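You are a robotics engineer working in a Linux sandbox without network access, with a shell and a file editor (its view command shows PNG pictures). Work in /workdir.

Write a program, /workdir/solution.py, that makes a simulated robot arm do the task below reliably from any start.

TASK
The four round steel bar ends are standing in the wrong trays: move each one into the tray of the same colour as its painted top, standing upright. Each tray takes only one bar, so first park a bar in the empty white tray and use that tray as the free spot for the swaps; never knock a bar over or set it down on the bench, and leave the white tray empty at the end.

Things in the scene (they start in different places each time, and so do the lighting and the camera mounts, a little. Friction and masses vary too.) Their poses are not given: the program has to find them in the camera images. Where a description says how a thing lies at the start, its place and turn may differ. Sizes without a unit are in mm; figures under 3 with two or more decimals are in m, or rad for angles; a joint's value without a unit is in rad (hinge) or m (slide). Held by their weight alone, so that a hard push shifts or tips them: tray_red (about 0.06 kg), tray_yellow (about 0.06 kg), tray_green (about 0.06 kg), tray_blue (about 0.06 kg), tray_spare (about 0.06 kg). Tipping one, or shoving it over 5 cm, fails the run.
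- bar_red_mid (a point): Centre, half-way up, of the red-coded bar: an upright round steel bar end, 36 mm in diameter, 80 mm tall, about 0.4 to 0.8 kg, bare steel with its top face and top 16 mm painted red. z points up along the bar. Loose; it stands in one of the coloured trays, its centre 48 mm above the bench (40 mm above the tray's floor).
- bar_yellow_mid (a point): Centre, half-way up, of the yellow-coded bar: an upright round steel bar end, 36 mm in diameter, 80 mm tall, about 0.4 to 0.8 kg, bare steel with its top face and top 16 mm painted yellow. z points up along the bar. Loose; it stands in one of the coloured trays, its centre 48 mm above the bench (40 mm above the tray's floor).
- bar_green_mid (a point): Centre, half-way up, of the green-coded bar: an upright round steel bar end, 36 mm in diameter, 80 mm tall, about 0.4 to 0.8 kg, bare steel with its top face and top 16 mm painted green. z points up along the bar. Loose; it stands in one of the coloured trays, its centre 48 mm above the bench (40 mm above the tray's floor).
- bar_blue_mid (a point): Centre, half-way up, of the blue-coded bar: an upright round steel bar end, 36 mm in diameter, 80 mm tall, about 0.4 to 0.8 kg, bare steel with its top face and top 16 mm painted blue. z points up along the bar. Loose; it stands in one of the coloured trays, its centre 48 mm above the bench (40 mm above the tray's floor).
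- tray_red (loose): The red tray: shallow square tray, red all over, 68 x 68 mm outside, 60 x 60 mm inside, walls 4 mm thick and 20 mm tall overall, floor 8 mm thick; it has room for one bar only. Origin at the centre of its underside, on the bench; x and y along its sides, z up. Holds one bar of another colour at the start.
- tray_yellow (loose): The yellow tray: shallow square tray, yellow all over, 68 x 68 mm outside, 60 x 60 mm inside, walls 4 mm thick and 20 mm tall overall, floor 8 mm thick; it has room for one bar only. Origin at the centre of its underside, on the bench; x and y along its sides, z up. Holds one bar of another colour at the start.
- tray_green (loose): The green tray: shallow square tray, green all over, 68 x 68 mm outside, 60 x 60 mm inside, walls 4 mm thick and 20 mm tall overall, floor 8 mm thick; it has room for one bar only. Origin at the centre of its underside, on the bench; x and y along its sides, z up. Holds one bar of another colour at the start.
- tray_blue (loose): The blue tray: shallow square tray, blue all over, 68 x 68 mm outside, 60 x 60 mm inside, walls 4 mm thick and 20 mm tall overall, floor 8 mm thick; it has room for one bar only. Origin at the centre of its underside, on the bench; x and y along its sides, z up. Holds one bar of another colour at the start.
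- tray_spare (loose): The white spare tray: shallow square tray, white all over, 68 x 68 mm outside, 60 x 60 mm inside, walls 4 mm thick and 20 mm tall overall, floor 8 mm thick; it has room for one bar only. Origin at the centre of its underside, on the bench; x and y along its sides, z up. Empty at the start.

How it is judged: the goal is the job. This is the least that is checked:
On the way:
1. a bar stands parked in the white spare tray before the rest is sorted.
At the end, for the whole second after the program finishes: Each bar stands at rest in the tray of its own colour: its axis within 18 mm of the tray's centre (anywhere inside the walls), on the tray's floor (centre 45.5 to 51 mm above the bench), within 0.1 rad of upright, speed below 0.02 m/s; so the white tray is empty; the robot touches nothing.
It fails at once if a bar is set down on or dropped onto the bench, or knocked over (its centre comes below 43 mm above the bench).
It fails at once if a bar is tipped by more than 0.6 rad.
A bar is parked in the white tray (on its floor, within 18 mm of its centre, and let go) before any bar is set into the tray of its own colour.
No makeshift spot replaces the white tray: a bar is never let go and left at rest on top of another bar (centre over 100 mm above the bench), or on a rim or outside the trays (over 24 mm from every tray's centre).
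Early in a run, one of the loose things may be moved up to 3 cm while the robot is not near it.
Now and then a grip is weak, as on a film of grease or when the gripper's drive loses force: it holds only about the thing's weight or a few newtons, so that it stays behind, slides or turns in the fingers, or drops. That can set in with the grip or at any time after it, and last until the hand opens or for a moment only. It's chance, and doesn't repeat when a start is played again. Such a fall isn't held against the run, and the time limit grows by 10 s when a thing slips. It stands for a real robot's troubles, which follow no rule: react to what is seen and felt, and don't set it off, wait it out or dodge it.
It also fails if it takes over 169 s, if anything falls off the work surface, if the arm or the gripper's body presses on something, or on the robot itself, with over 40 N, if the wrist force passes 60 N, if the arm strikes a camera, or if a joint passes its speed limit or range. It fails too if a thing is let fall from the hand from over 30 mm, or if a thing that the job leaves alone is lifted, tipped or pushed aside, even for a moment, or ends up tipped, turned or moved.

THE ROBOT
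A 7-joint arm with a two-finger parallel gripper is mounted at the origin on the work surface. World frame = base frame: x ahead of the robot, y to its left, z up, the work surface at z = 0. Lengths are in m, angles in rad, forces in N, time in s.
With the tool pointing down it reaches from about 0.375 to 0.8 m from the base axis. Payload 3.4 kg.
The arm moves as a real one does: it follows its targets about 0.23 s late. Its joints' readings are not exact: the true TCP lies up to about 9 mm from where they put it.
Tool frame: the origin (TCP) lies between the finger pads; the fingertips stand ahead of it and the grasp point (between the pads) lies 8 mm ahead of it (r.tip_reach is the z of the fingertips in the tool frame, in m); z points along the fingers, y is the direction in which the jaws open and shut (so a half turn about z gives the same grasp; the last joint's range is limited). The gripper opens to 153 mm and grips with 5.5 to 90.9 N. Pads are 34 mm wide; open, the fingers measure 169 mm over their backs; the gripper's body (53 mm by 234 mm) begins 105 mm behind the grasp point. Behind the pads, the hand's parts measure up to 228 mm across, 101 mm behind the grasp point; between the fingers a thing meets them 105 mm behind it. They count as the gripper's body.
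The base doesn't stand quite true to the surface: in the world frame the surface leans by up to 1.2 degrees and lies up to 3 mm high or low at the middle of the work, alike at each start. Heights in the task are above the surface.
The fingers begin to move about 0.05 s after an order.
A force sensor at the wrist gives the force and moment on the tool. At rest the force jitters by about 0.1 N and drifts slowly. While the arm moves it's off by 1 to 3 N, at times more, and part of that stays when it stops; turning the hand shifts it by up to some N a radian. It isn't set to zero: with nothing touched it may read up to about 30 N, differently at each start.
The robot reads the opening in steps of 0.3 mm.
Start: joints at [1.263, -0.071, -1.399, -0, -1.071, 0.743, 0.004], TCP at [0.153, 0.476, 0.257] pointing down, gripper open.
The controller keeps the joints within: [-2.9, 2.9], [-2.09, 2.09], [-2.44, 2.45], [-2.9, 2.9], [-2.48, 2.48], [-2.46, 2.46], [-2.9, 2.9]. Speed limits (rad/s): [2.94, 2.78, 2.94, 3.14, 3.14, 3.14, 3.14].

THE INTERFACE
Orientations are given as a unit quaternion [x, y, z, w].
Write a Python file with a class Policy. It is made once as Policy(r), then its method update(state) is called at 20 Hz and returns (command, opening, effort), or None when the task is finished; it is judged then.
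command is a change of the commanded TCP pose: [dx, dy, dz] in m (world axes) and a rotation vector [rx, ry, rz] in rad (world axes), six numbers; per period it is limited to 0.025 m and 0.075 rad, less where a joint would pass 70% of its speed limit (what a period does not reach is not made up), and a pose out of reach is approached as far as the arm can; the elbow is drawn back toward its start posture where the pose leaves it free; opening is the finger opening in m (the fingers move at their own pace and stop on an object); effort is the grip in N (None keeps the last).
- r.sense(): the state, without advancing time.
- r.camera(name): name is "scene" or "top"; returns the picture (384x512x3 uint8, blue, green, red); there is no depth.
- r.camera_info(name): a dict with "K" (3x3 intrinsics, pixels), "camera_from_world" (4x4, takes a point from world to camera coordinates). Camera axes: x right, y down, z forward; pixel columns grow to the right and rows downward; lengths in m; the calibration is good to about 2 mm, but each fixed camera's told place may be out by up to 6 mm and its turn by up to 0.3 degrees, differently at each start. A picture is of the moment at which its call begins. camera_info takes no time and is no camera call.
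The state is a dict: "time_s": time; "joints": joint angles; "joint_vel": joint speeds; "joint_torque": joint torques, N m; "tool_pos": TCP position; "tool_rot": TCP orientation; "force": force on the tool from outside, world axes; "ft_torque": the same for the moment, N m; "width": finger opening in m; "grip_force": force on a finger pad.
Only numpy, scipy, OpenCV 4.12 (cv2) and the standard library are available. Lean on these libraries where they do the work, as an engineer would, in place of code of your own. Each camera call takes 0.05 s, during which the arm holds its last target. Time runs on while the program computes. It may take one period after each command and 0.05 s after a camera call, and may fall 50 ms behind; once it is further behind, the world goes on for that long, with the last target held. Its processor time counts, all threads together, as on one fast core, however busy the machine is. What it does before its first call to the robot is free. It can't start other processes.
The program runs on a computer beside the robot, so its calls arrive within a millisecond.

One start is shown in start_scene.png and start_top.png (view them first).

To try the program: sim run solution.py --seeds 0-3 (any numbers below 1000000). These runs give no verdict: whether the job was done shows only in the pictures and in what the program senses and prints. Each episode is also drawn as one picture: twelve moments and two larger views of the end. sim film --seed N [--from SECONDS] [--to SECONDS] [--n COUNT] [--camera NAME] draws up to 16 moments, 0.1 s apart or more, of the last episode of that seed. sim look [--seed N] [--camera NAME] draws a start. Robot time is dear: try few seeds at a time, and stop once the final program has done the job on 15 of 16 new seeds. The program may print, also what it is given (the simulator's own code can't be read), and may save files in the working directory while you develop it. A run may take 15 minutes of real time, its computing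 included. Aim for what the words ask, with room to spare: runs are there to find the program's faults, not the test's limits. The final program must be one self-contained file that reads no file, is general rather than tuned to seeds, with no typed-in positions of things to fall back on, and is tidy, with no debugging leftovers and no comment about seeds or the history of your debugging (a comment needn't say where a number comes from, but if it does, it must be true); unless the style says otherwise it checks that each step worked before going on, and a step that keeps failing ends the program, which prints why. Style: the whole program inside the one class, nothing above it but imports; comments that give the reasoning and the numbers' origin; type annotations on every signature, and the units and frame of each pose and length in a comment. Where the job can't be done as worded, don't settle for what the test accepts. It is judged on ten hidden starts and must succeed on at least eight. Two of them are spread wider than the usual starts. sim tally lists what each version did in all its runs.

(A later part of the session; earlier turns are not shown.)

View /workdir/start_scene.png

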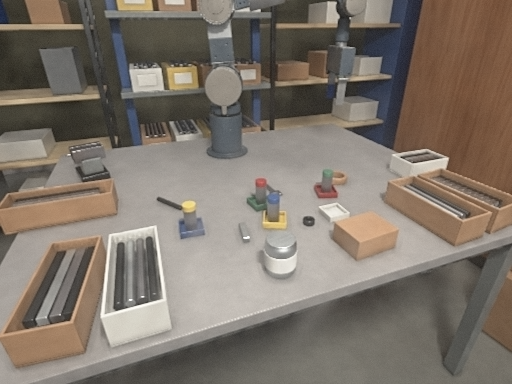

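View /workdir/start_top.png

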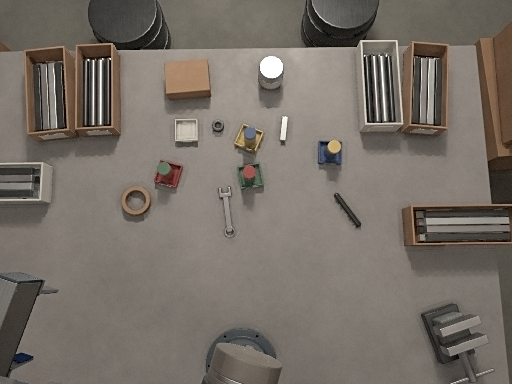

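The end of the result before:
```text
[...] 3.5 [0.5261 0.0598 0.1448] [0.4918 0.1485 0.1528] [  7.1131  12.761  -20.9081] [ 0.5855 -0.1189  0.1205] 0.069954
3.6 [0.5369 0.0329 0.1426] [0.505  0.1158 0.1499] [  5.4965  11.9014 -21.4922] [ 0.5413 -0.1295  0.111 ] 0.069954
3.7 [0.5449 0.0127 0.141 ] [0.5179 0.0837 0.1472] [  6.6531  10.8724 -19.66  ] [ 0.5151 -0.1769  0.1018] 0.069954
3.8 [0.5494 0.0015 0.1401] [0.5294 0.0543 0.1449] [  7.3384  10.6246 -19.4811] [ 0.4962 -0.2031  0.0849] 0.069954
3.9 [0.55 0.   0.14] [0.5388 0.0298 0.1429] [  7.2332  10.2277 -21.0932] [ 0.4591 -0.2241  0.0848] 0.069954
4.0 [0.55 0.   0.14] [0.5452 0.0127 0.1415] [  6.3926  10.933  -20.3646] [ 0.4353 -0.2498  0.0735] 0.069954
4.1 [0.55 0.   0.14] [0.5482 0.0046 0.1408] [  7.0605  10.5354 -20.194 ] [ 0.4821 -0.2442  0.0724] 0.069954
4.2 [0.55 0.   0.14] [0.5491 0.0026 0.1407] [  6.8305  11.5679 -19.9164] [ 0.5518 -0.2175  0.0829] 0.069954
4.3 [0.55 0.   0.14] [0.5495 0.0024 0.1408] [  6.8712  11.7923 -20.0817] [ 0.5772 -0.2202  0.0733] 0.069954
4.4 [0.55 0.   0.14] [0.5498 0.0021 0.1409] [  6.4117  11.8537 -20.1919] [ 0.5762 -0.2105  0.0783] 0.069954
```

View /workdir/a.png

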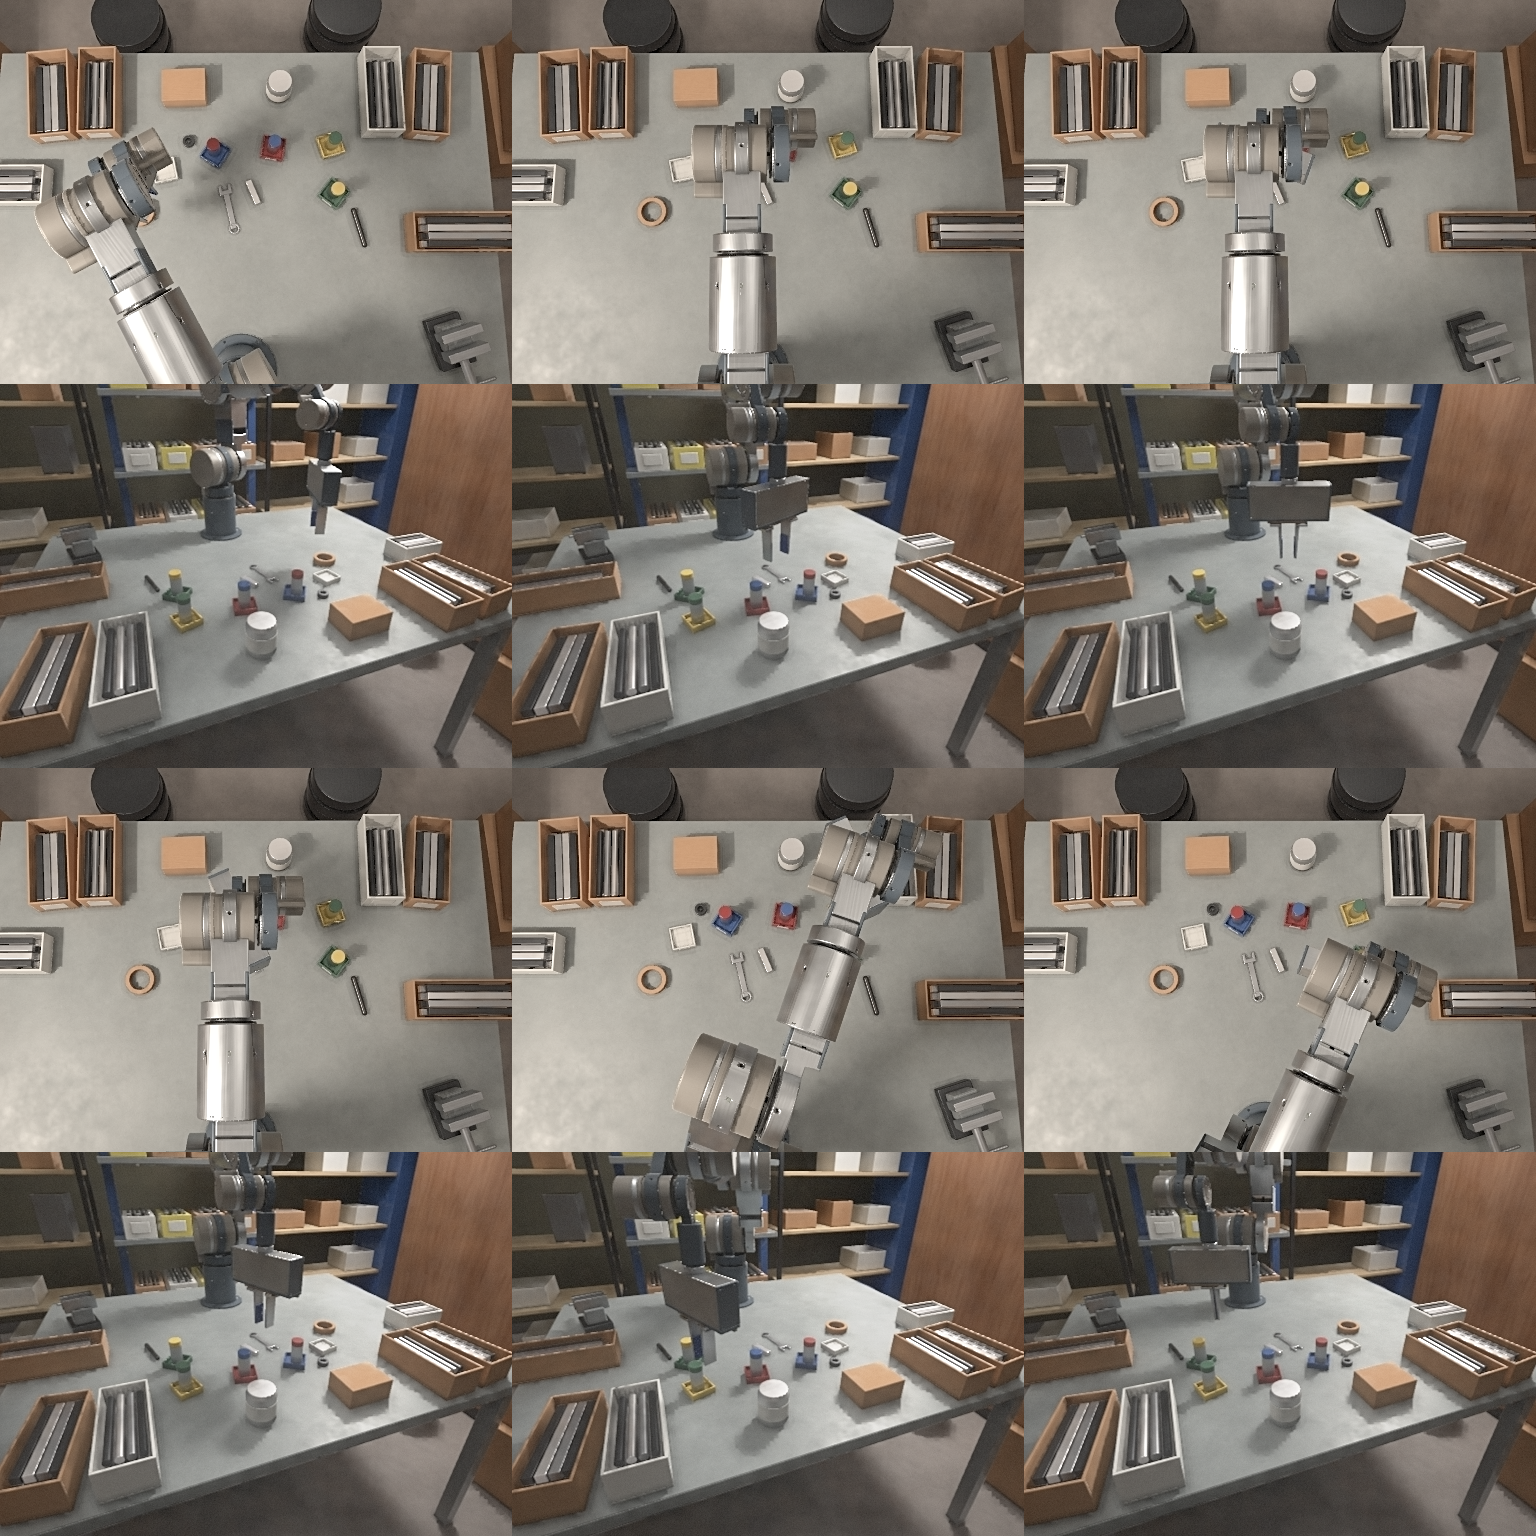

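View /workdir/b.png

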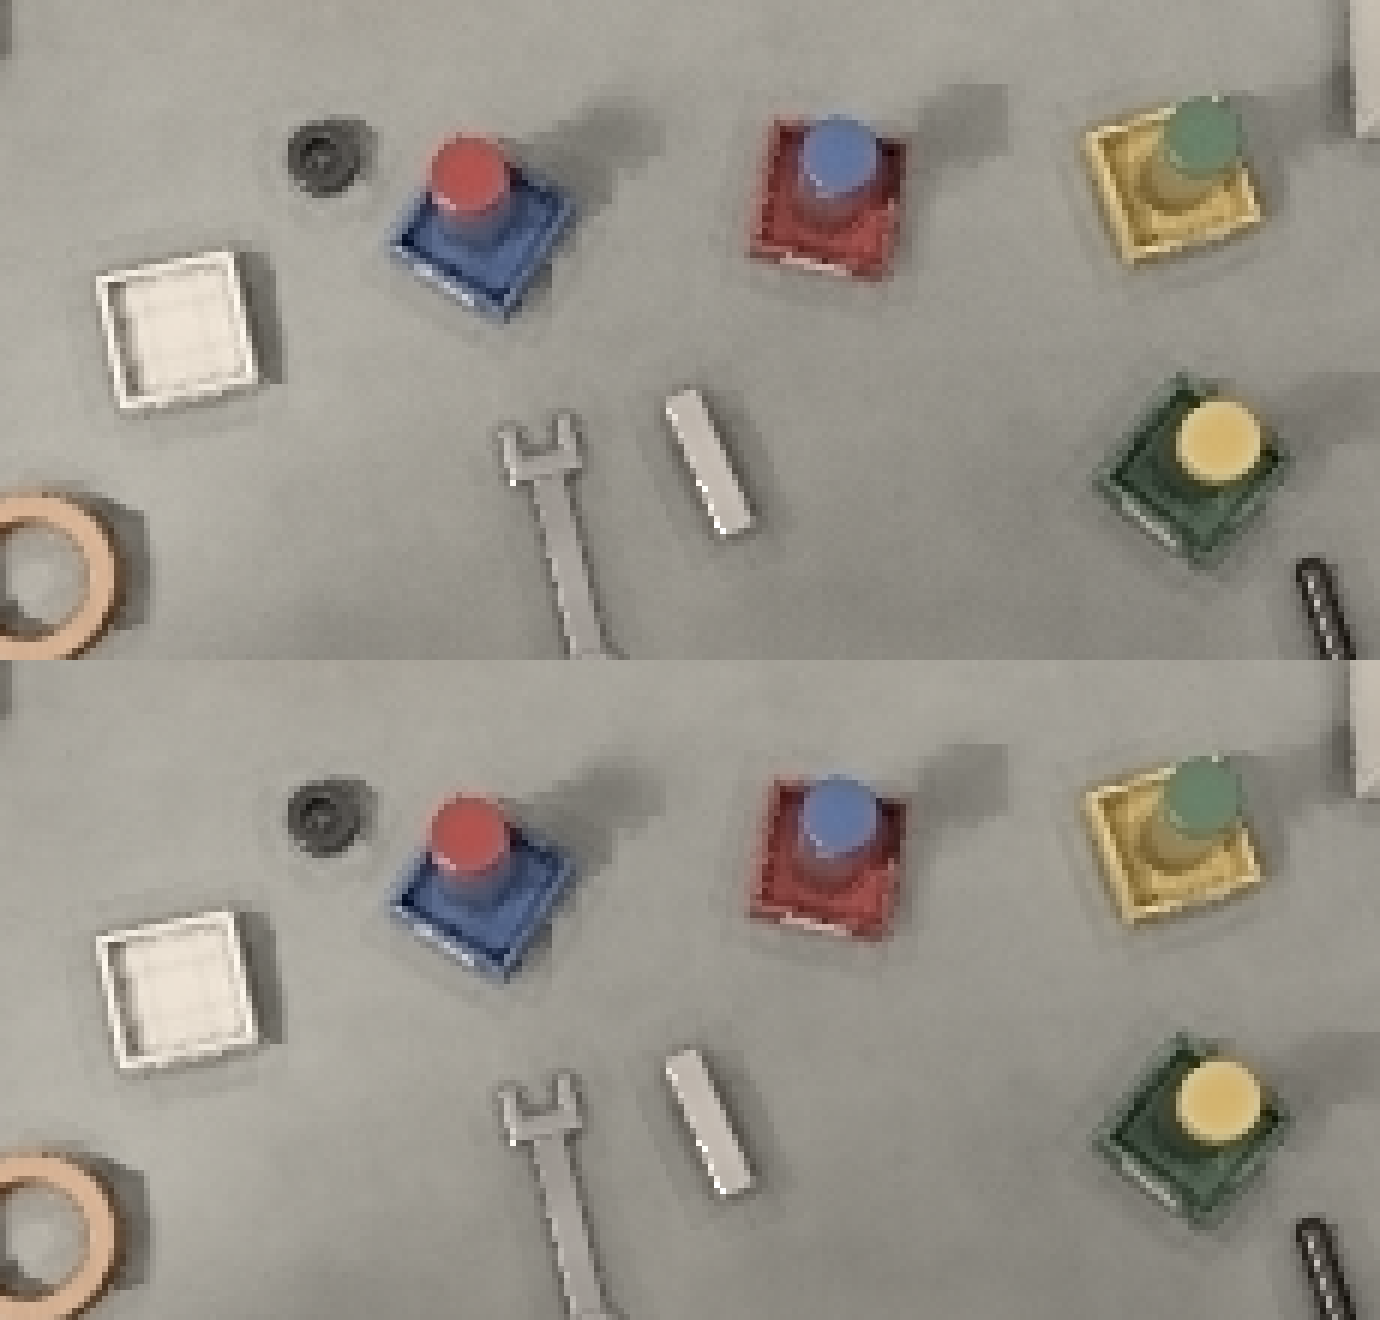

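```bash
cd /workdir; mkdir -p looks; for i in $(seq 0 11); do cp pics/look_$((2*i+2)).png looks/t$i.png; done; time (for s in $(seq 12 59); do f=$(sim look --seed $s --camera top | awk '{print $2}'); mv $f looks/t$s.png; done); python3 -c "
import cv2,numpy as np
T=[cv2.imread(f'looks/t{i}.png')[60:260,110:400] for i in range(12,60)]
cv2.imwrite('a.png',np.vstack([np.hstack(T[i:i+6]) for i in range(0,48,6)]))
"
```

View /workdir/a.png

```text

real	1m14.816s
user	0m1.514s
sys	0m0.366s
```

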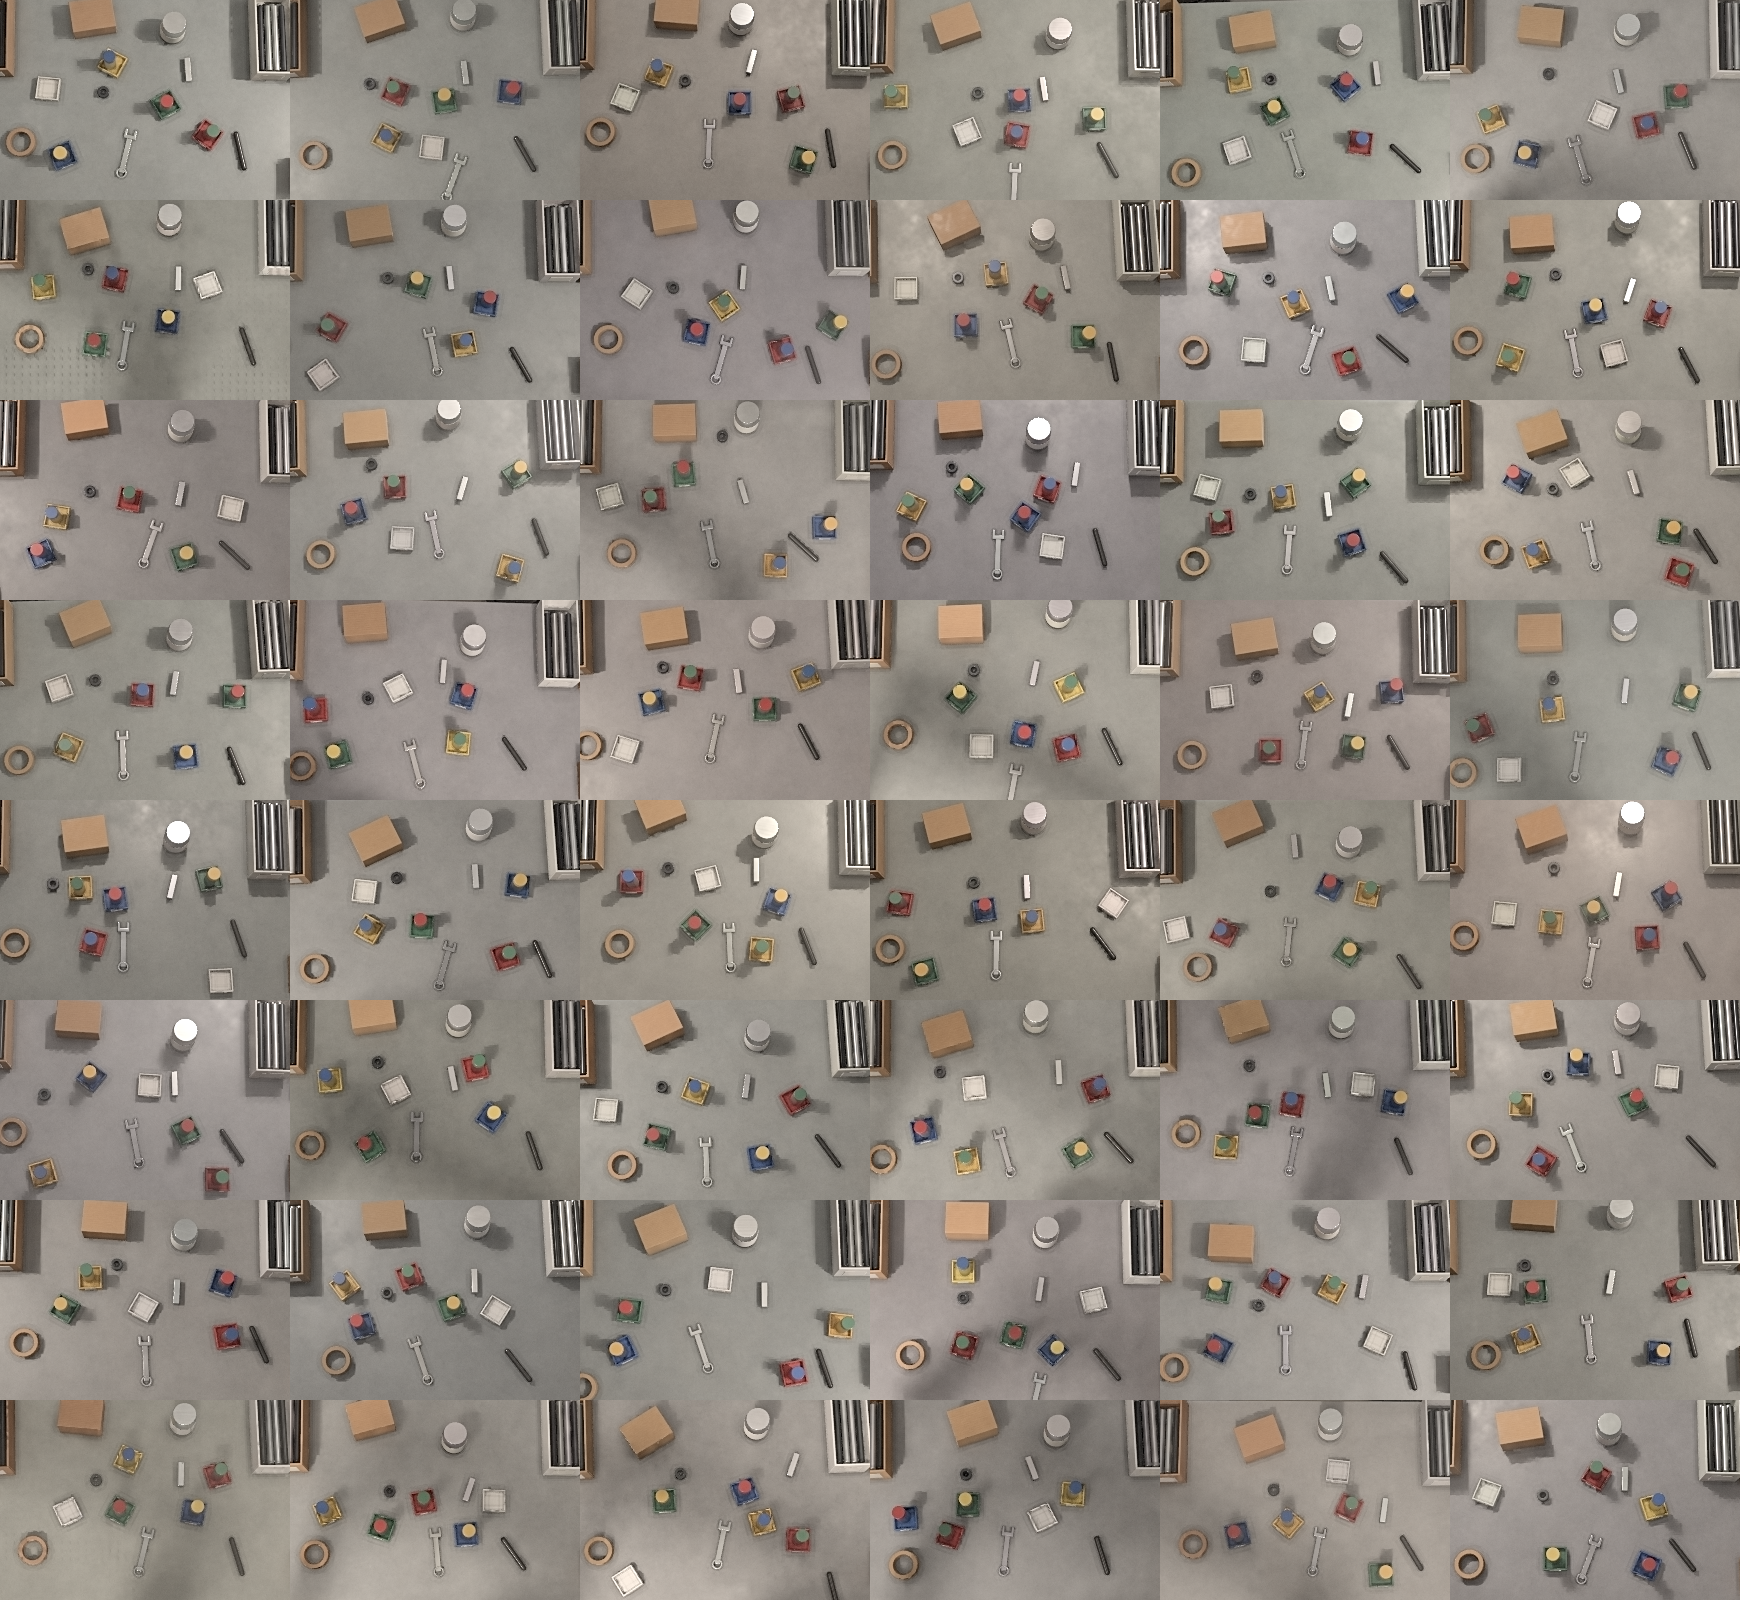

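```bash
cd /workdir; cat > hs.py <<'E'
import cv2,numpy as np
H=np.zeros((180,100))
for i in range(60):
    im=cv2.imread(f'looks/t{i}.png').astype(np.float32)[60:260,130:370]
    g=np.median(im.reshape(-1,3),0); n=im/g
    h=cv2.cvtColor(n,cv2.COLOR_BGR2HSV)
    H+=np.histogram2d(h[...,0].ravel(),h[...,1].ravel(),[180,100],[[0,360],[0,1]])[0]
a=cv2.resize(np.log1p(H.T)/np.log(3000)*255,None,fx=8,fy=6,interpolation=0).clip(0,255).astype(np.uint8)
a=cv2.applyColorMap(a,cv2.COLORMAP_JET)
for d in range(0,360,20): cv2.putText(a,str(d),(d*4,590),0,.5,(255,255,255)); cv2.line(a,(d*4,560),(d*4,600),(255,255,255))
for s in range(0,10): cv2.putText(a,str(s/10),(1400,s*60+5),0,.5,(255,255,255))
cv2.imwrite('a.png',a)
E
python3 hs.py
```

View /workdir/a.png

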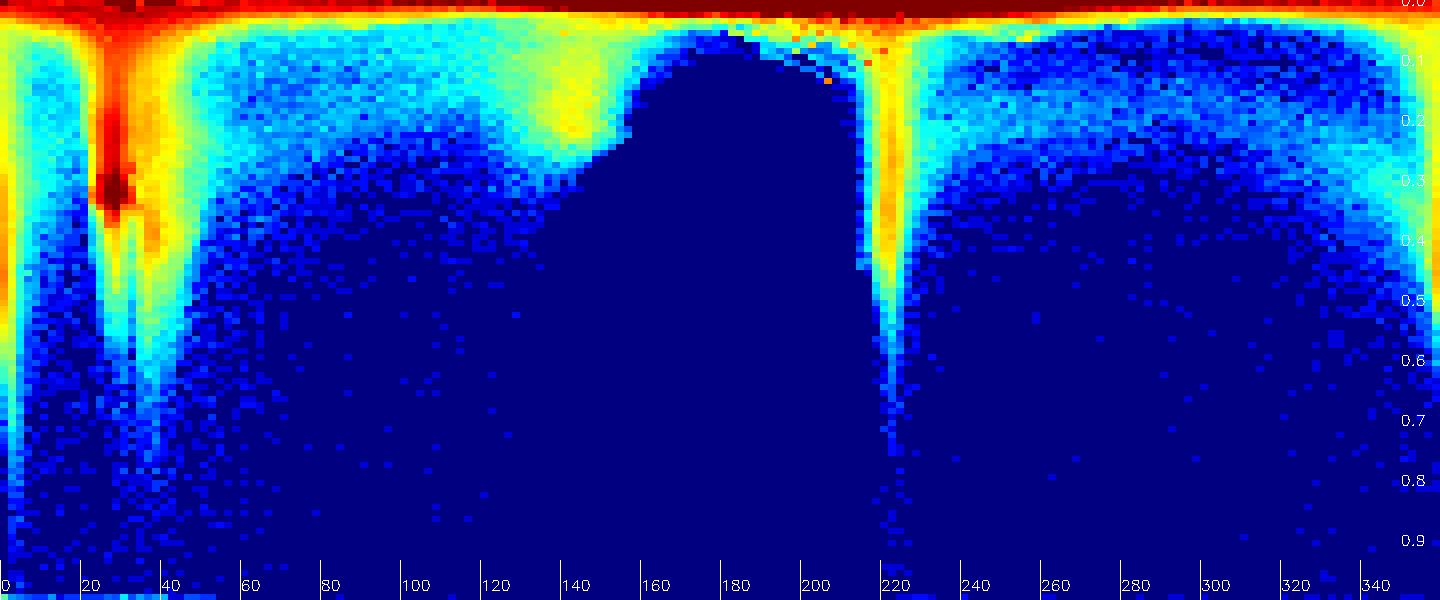

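```bash
cd /workdir; cat > vis.py <<'E'
import cv2, numpy as np
from scipy import ndimage
class V:
    PAINT = {"red": (0.0, 22.0, 0.40), "yellow": (42.0, 13.0, 0.36), "green": (140.0, 45.0, 0.17), "blue": (222.0, 28.0, 0.30)}
    def __init__(self, info):
        self.projection = info["K"] @ info["camera_from_world"][:3]
        self.eye = np.linalg.inv(info["camera_from_world"])[:3, 3]
        self.grid = np.stack(np.meshgrid(np.arange(0.2, 0.88, 0.002), np.arange(-0.55, 0.55, 0.002), indexing="ij"), -1)
        reach = np.linalg.norm(self.grid, axis=-1)
        self.area = (reach > 0.33) & (reach < 0.83)
    def _sample(self, image, xy, z):
        p = self.projection
        uvw = xy.reshape(-1, xy.shape[-2], 2) @ p[:, :2].T + (p[:, 2] * z + p[:, 3])
        uv = (uvw[..., :2] / uvw[..., 2:]).astype(np.float32)
        return cv2.remap(image, uv, None, cv2.INTER_LINEAR).reshape(xy.shape[:-1] + image.shape[2:])
    def _develop(self, raw):
        image = raw.astype(np.float32)
        bench = np.median(self._sample(image, self.grid[::4, ::4], 0.0)[self.area[::4, ::4]], axis=0)
        self.image = (image / bench).astype(np.float32)
        hue, sat, val = cv2.split(cv2.cvtColor(self.image, cv2.COLOR_BGR2HSV))
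        self.paint = {}
        for name, (h, dh, s) in self.PAINT.items():
            off = np.abs((hue - h + 180) % 360 - 180)
            self.paint[name] = np.clip(2 - 2 * off / dh, 0, 1) * np.clip(sat / s, 0, 1)
        self.paint["white"] = np.log(self.image.min(axis=2) + 0.05) * np.clip(2 - sat / 0.12, 0, 1)
    def _peaks(self, plan, inner, outer, count):
        blob = cv2.blur(plan, (inner, inner)) - cv2.blur(plan, (outer, outer))
        top = (blob == cv2.dilate(blob, np.ones((15, 15), np.uint8))) & self.area
        return self.grid[top][np.argsort(-blob[top])[:count]]
    @staticmethod
    def _lattice(centre, spans, steps):
        axes = [c + np.arange(-n, n + 1) * s for c, n, s in zip(centre, spans, steps)]
        return np.stack(np.meshgrid(*axes), -1).reshape(-1, len(axes))
    def _tray_score(self, name, poses):
        angle = poses[:, 2:] + np.arange(4) * np.pi / 2
        normal = np.stack([np.cos(angle), np.sin(angle)], -1)[:, :, None]
        along = normal[..., ::-1] * [-1, 1] * np.linspace(-0.028, 0.028, 8)[:, None]
        def ring(half, z):
            return self._sample(self.paint[name], (poses[:, None, None, :2] + along + normal * half).reshape(len(poses), -1, 2), z)
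        if name == "white":
            rim = ring(0.032, 0.02)
            step = np.tanh((rim - ring(0.038, 0.02)) / 0.3) * 0.7 + np.tanh((rim - ring(0.027, 0.02)) / 0.15) * 0.3
        else:
            shear = (poses[:, None, None, :2] - self.eye[:2]) / self.eye[2]
            half = 0.034 + 0.01 * np.abs((normal * shear).sum(-1, keepdims=True))
            step = ring(half - 0.004, 0.01) - ring(half + 0.004, 0.01)
        sides = step.reshape(len(poses), 8, -1).mean(-1)
        return sides.mean(-1) - 0.3 * sides.std(-1)
    def _find_tray(self, name, near=None):
        plan = self._sample(self.paint[name], self.grid, 0.015)
        fits = []
        for xy in self._peaks(plan, 31, 55, 8 if name == "white" else 4) if near is None else near:
            poses = self._lattice([*xy, 0], (5, 5, 4), (0.003, 0.003, np.pi / 18))
            for steps in ((0.001, 0.001, 0.04), (0.0004, 0.0004, 0.015)):
                poses = self._lattice(poses[self._tray_score(name, poses).argmax()], (2, 2, 2), steps)
            score = self._tray_score(name, poses)
            fits.append((score.max(), poses[score.argmax()]))
        return sorted(fits, key=lambda f: -f[0])
    def _top_score(self, name, centres, z):
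        angle = np.arange(24) * np.pi / 12
        spokes = np.stack([np.cos(angle), np.sin(angle)], -1)
        def ring(image, radius):
            return self._sample(image, centres[:, None] + spokes * radius, z)
        face = np.concatenate([ring(self.image, 0.005), ring(self.image, 0.012)], 1)
        colour = face.mean(1, keepdims=True)
        blotch = np.linalg.norm(face - colour, axis=-1).mean(-1)
        edge = np.linalg.norm(ring(self.image, 0.0205) - colour, axis=-1) - np.linalg.norm(ring(self.image, 0.0155) - colour, axis=-1)
        return np.tanh(edge / 0.3).mean(-1) * ring(self.paint[name], 0.009).mean(-1) - 2 * blotch
    def _find_top(self, name, near, z):
        fits = []
        for xy in near:
            centres = self._lattice(xy, (9, 9), (0.002, 0.002))
            centres = self._lattice(centres[self._top_score(name, centres, z).argmax()], (4, 4), (0.0004, 0.0004))
            score = self._top_score(name, centres, z)
            fits.append((score.max(), centres[score.argmax()]))
        return sorted(fits, key=lambda f: -f[0])
E
cat > tv.py <<'E'
import pickle,time,cv2,numpy as np
from vis import V
cv2.setNumThreads(1)
info=pickle.load(open('d/probe.pkl','rb'))[0]['top']
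v=V(info); out=[]; S={}
def px(xy,z):
    u=v.projection@[*xy,z,1]; return u[:2]/u[2]
for i in range(60):
    im=cv2.imread(f'looks/t{i}.png'); t=time.time(); v._develop(im)
    T={}
    for n in v.paint:
        f=v._find_tray(n); T[n]=f[0][1]
        o=[g for g in f if np.linalg.norm(g[1][:2]-f[0][1][:2])>.03]
        S.setdefault('T'+n,[]).append((f[0][0],o[0][0] if o else 0))
    B={}
    for n in v.PAINT:
        f=v._find_top(n,[p[:2] for p in T.values()],.088); B[n]=f[0][1]
        S.setdefault('B'+n,[]).append((f[0][0],f[1][0]))
        S.setdefault('off',[]).append((min(np.linalg.norm(B[n]-p[:2]) for p in T.values())*1000,0))
    dt=time.time()-t
    big=cv2.resize(im,None,fx=4,fy=4,interpolation=cv2.INTER_CUBIC)
    row=[]
    for n,p in T.items():
        c,s=np.cos(p[2]),np.sin(p[2])
        q=np.array([px(p[:2]+.034*np.array([a*c-b*s,a*s+b*c]),.02) for a,b in((1,1),(1,-1),(-1,-1),(-1,1))])
        cv2.polylines(big,[(q*4+1.5).round().astype(np.int32)],True,(255,0,255),1)
    for n,p in B.items():
        q=np.array([px(p+.018*np.array([np.cos(a),np.sin(a)]),.088) for a in np.arange(0,6.3,.3)])
        cv2.polylines(big,[(q*4+1.5).round().astype(np.int32)],True,(255,255,0),1)
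    for n,p in T.items():
        u=(px(p[:2],.03)*4).astype(int); row.append(big[u[1]-80:u[1]+80,u[0]-80:u[0]+80])
    out.append(np.hstack(row))
print(dt)
for k,a in S.items():
    a=np.array(a); print(k,'min',a[:,0].min().round(2),a[:,0].argmin(),'med',np.median(a[:,0]).round(2),'max',a[:,0].max().round(2),'2nd max',a[:,1].max().round(2),'margin',(a[:,0]-a[:,1]).min().round(2),(a[:,0]-a[:,1]).argmin())
cv2.imwrite('a.png',np.vstack([np.hstack(out[i:i+2]) for i in range(20,40,2)]))
E
python3 tv.py
```

View /workdir/a.png

```text
0.24794268608093262
Tred min 0.3 35 med 0.43 max 0.56 2nd max 0.24 margin 0.13 31
Tyellow min 0.11 42 med 0.35 max 0.5 2nd max 0.13 margin 0.03 42
Tgreen min 0.07 41 med 0.31 max 0.51 2nd max 0.1 margin 0.0 41
Tblue min 0.14 59 med 0.35 max 0.49 2nd max 0.14 margin 0.03 59
Twhite min 0.56 55 med 0.81 max 0.9 2nd max 0.64 margin 0.18 28
Bred min -0.05 55 med 0.67 max 0.82 2nd max 0.34 margin 0.01 55
off min 0.57 111 med 6.03 max 22.78 2nd max 0.0 margin 0.57 111
Byellow min 0.05 41 med 0.85 max 0.9 2nd max 0.28 margin 0.07 41
Bgreen min 0.32 30 med 0.59 max 0.83 2nd max 0.1 margin 0.37 30
Bblue min 0.28 42 med 0.58 max 0.82 2nd max 0.08 margin 0.32 42
```

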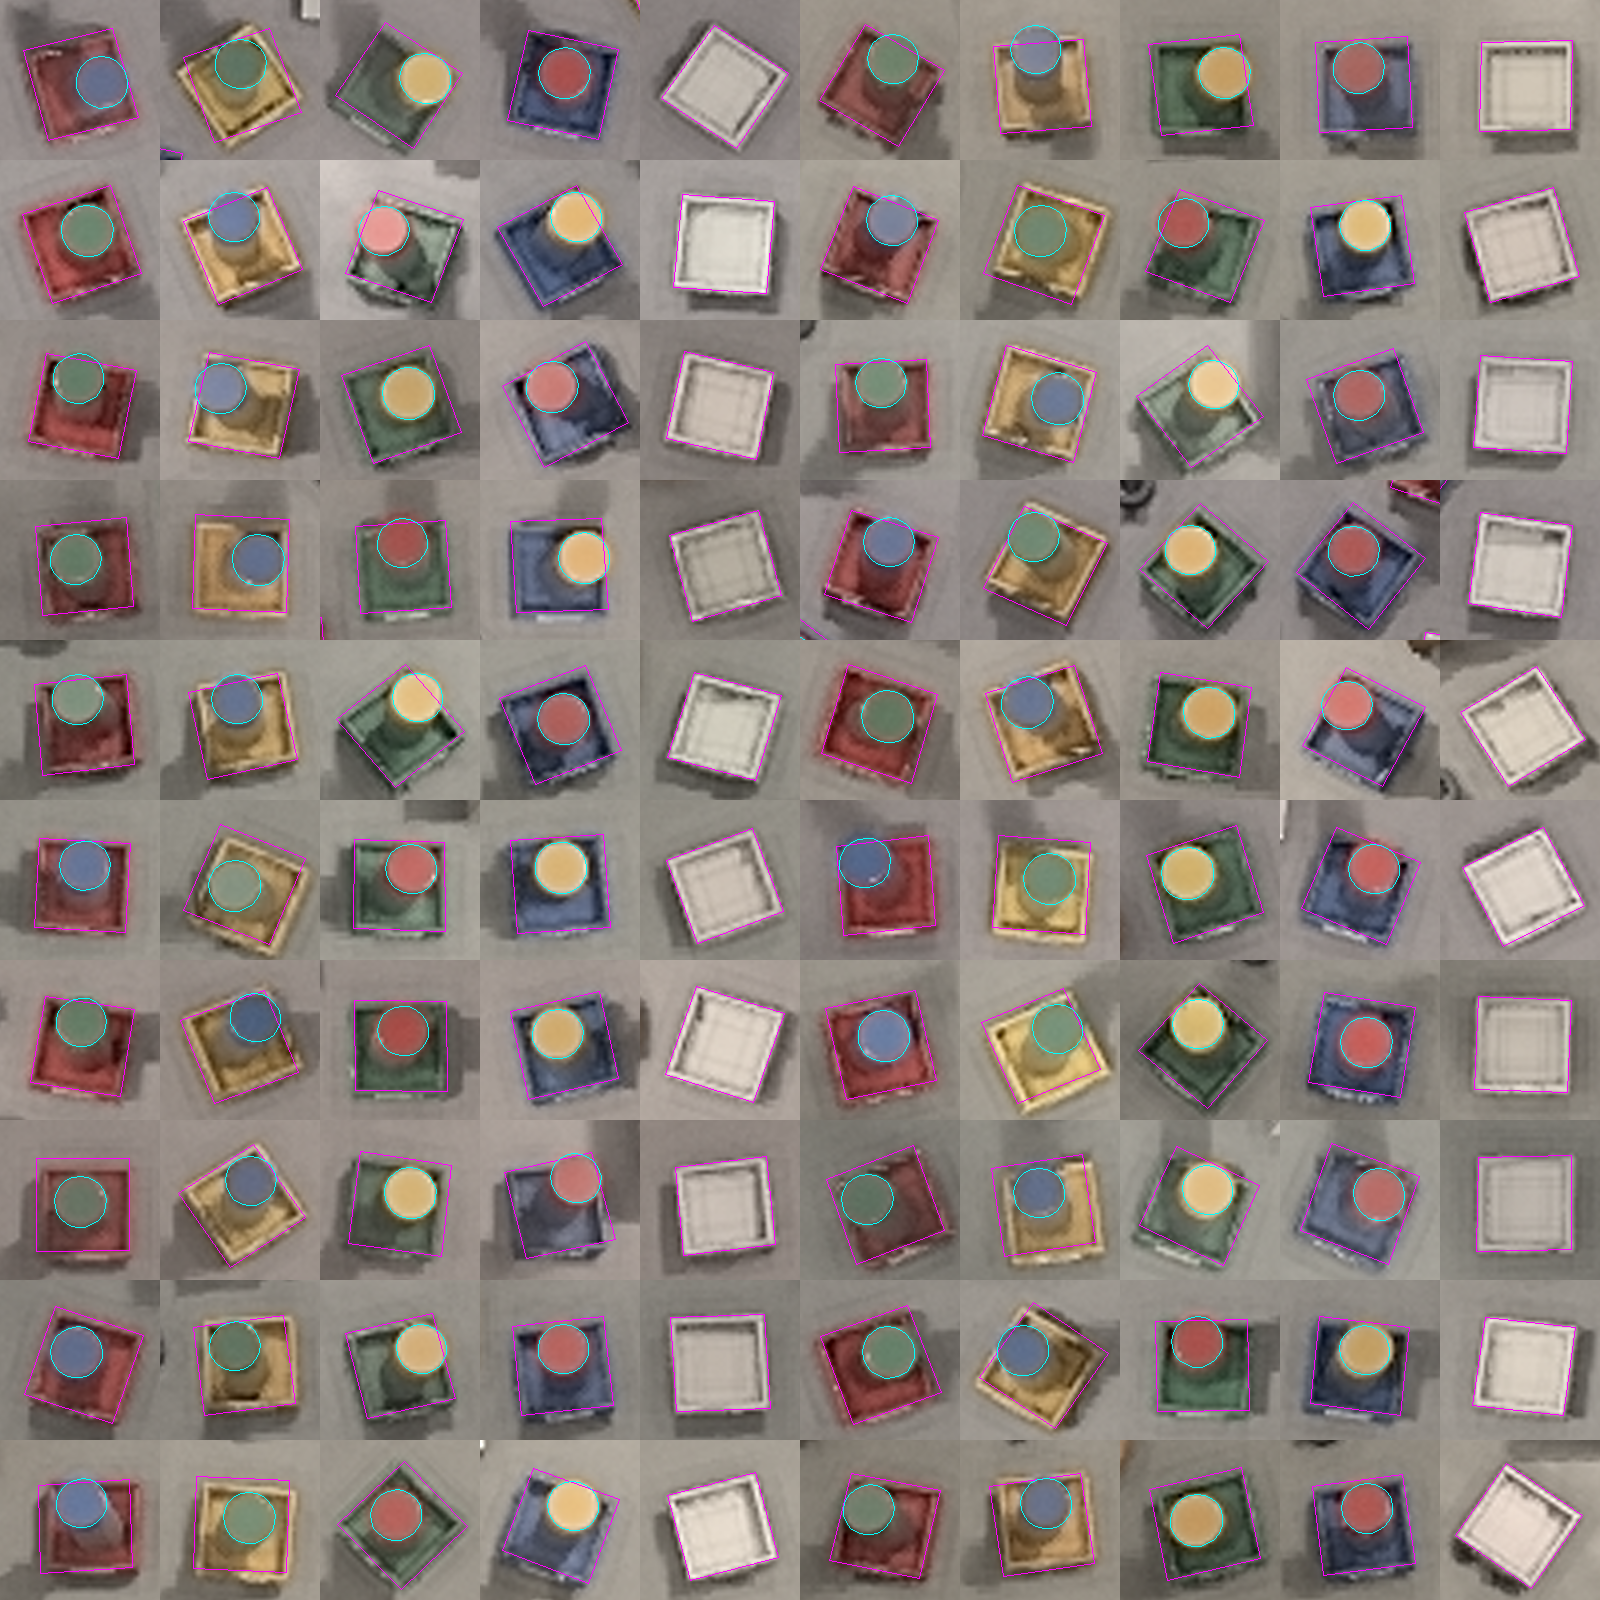

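```bash
cd /workdir; python3 - <<'E'
s=open('vis.py').read()
a=s.index('        self.paint["white"]'); b=s.index('    def _peaks')
s=s[:a]+'''        self.light = np.log(cv2.cvtColor(self.image, cv2.COLOR_BGR2GRAY) + 0.05)
        self.pale = np.log(self.image.min(axis=2) + 0.05)
        self.paint["white"] = np.clip(self.pale / 0.25, -1, 1) * np.clip(2 - sat / 0.12, 0, 1)
'''+s[b:]
a=s.index('        def ring(half, z)'); b=s.index('    def _find_tray')
s=s[:a]+'''        def ring(image, half):
            return self._sample(image, (poses[:, None, None, :2] + along * half / 0.032 + normal * half).reshape(len(poses), -1, 2), 0.02)
        inner = np.tanh((ring(self.light, 0.032) - ring(self.light, 0.0275)) / 0.2)
        if name == "white":
            outer = np.tanh((ring(self.light, 0.032) - ring(self.light, 0.0365)) / 0.3)
        else:
            outer = np.tanh((ring(self.pale, 0.0365) - ring(self.pale, 0.032)) / 0.3)
        filled = np.minimum(ring(self.paint[name], 0.026), ring(self.paint[name], 0.020)*2) - ring(self.paint[name], 0.046).clip(0)
        return (inner + outer + filled).mean(-1) / 3
'''+s[b:]
s=s.replace("(5, 5, 4), (0.003, 0.003, np.pi / 18)","(8, 8, 5), (0.002, 0.002, np.pi / 22)")
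s=s.replace('"red": (0.0, 22.0, 0.40)','"red": (0.0, 26.0, 0.30)').replace('(42.0, 13.0, 0.36)','(46.0, 18.0, 0.30)').replace('(140.0, 45.0, 0.17)','(135.0, 55.0, 0.12)').replace('(222.0, 28.0, 0.30)','(225.0, 40.0, 0.22)')
open('vis.py','w').write(s)
E
python3 tv.py
```

View /workdir/a.png

```text
0.8849227428436279
Tred min 0.48 54 med 0.61 max 0.75 2nd max 0.57 margin 0.02 20
Tyellow min 0.31 26 med 0.4 max 0.54 2nd max 0.45 margin 0.0 5
Tgreen min 0.22 41 med 0.52 max 0.7 2nd max 0.5 margin 0.03 10
Tblue min 0.36 59 med 0.57 max 0.68 2nd max 0.47 margin 0.04 59
Twhite min 0.23 56 med 0.6 max 0.78 2nd max 0.35 margin 0.07 56
Bred min -0.06 55 med 0.69 max 0.82 2nd max 0.37 margin 0.0 55
off min 0.57 26 med 5.8 max 26.61 2nd max 0.0 margin 0.57 26
Byellow min 0.68 2 med 0.85 max 0.89 2nd max 0.89 margin 0.0 0
Bgreen min -0.06 45 med 0.62 max 0.83 2nd max 0.65 margin 0.0 55
Bblue min -0.08 56 med 0.51 max 0.82 2nd max 0.82 margin 0.0 14
```

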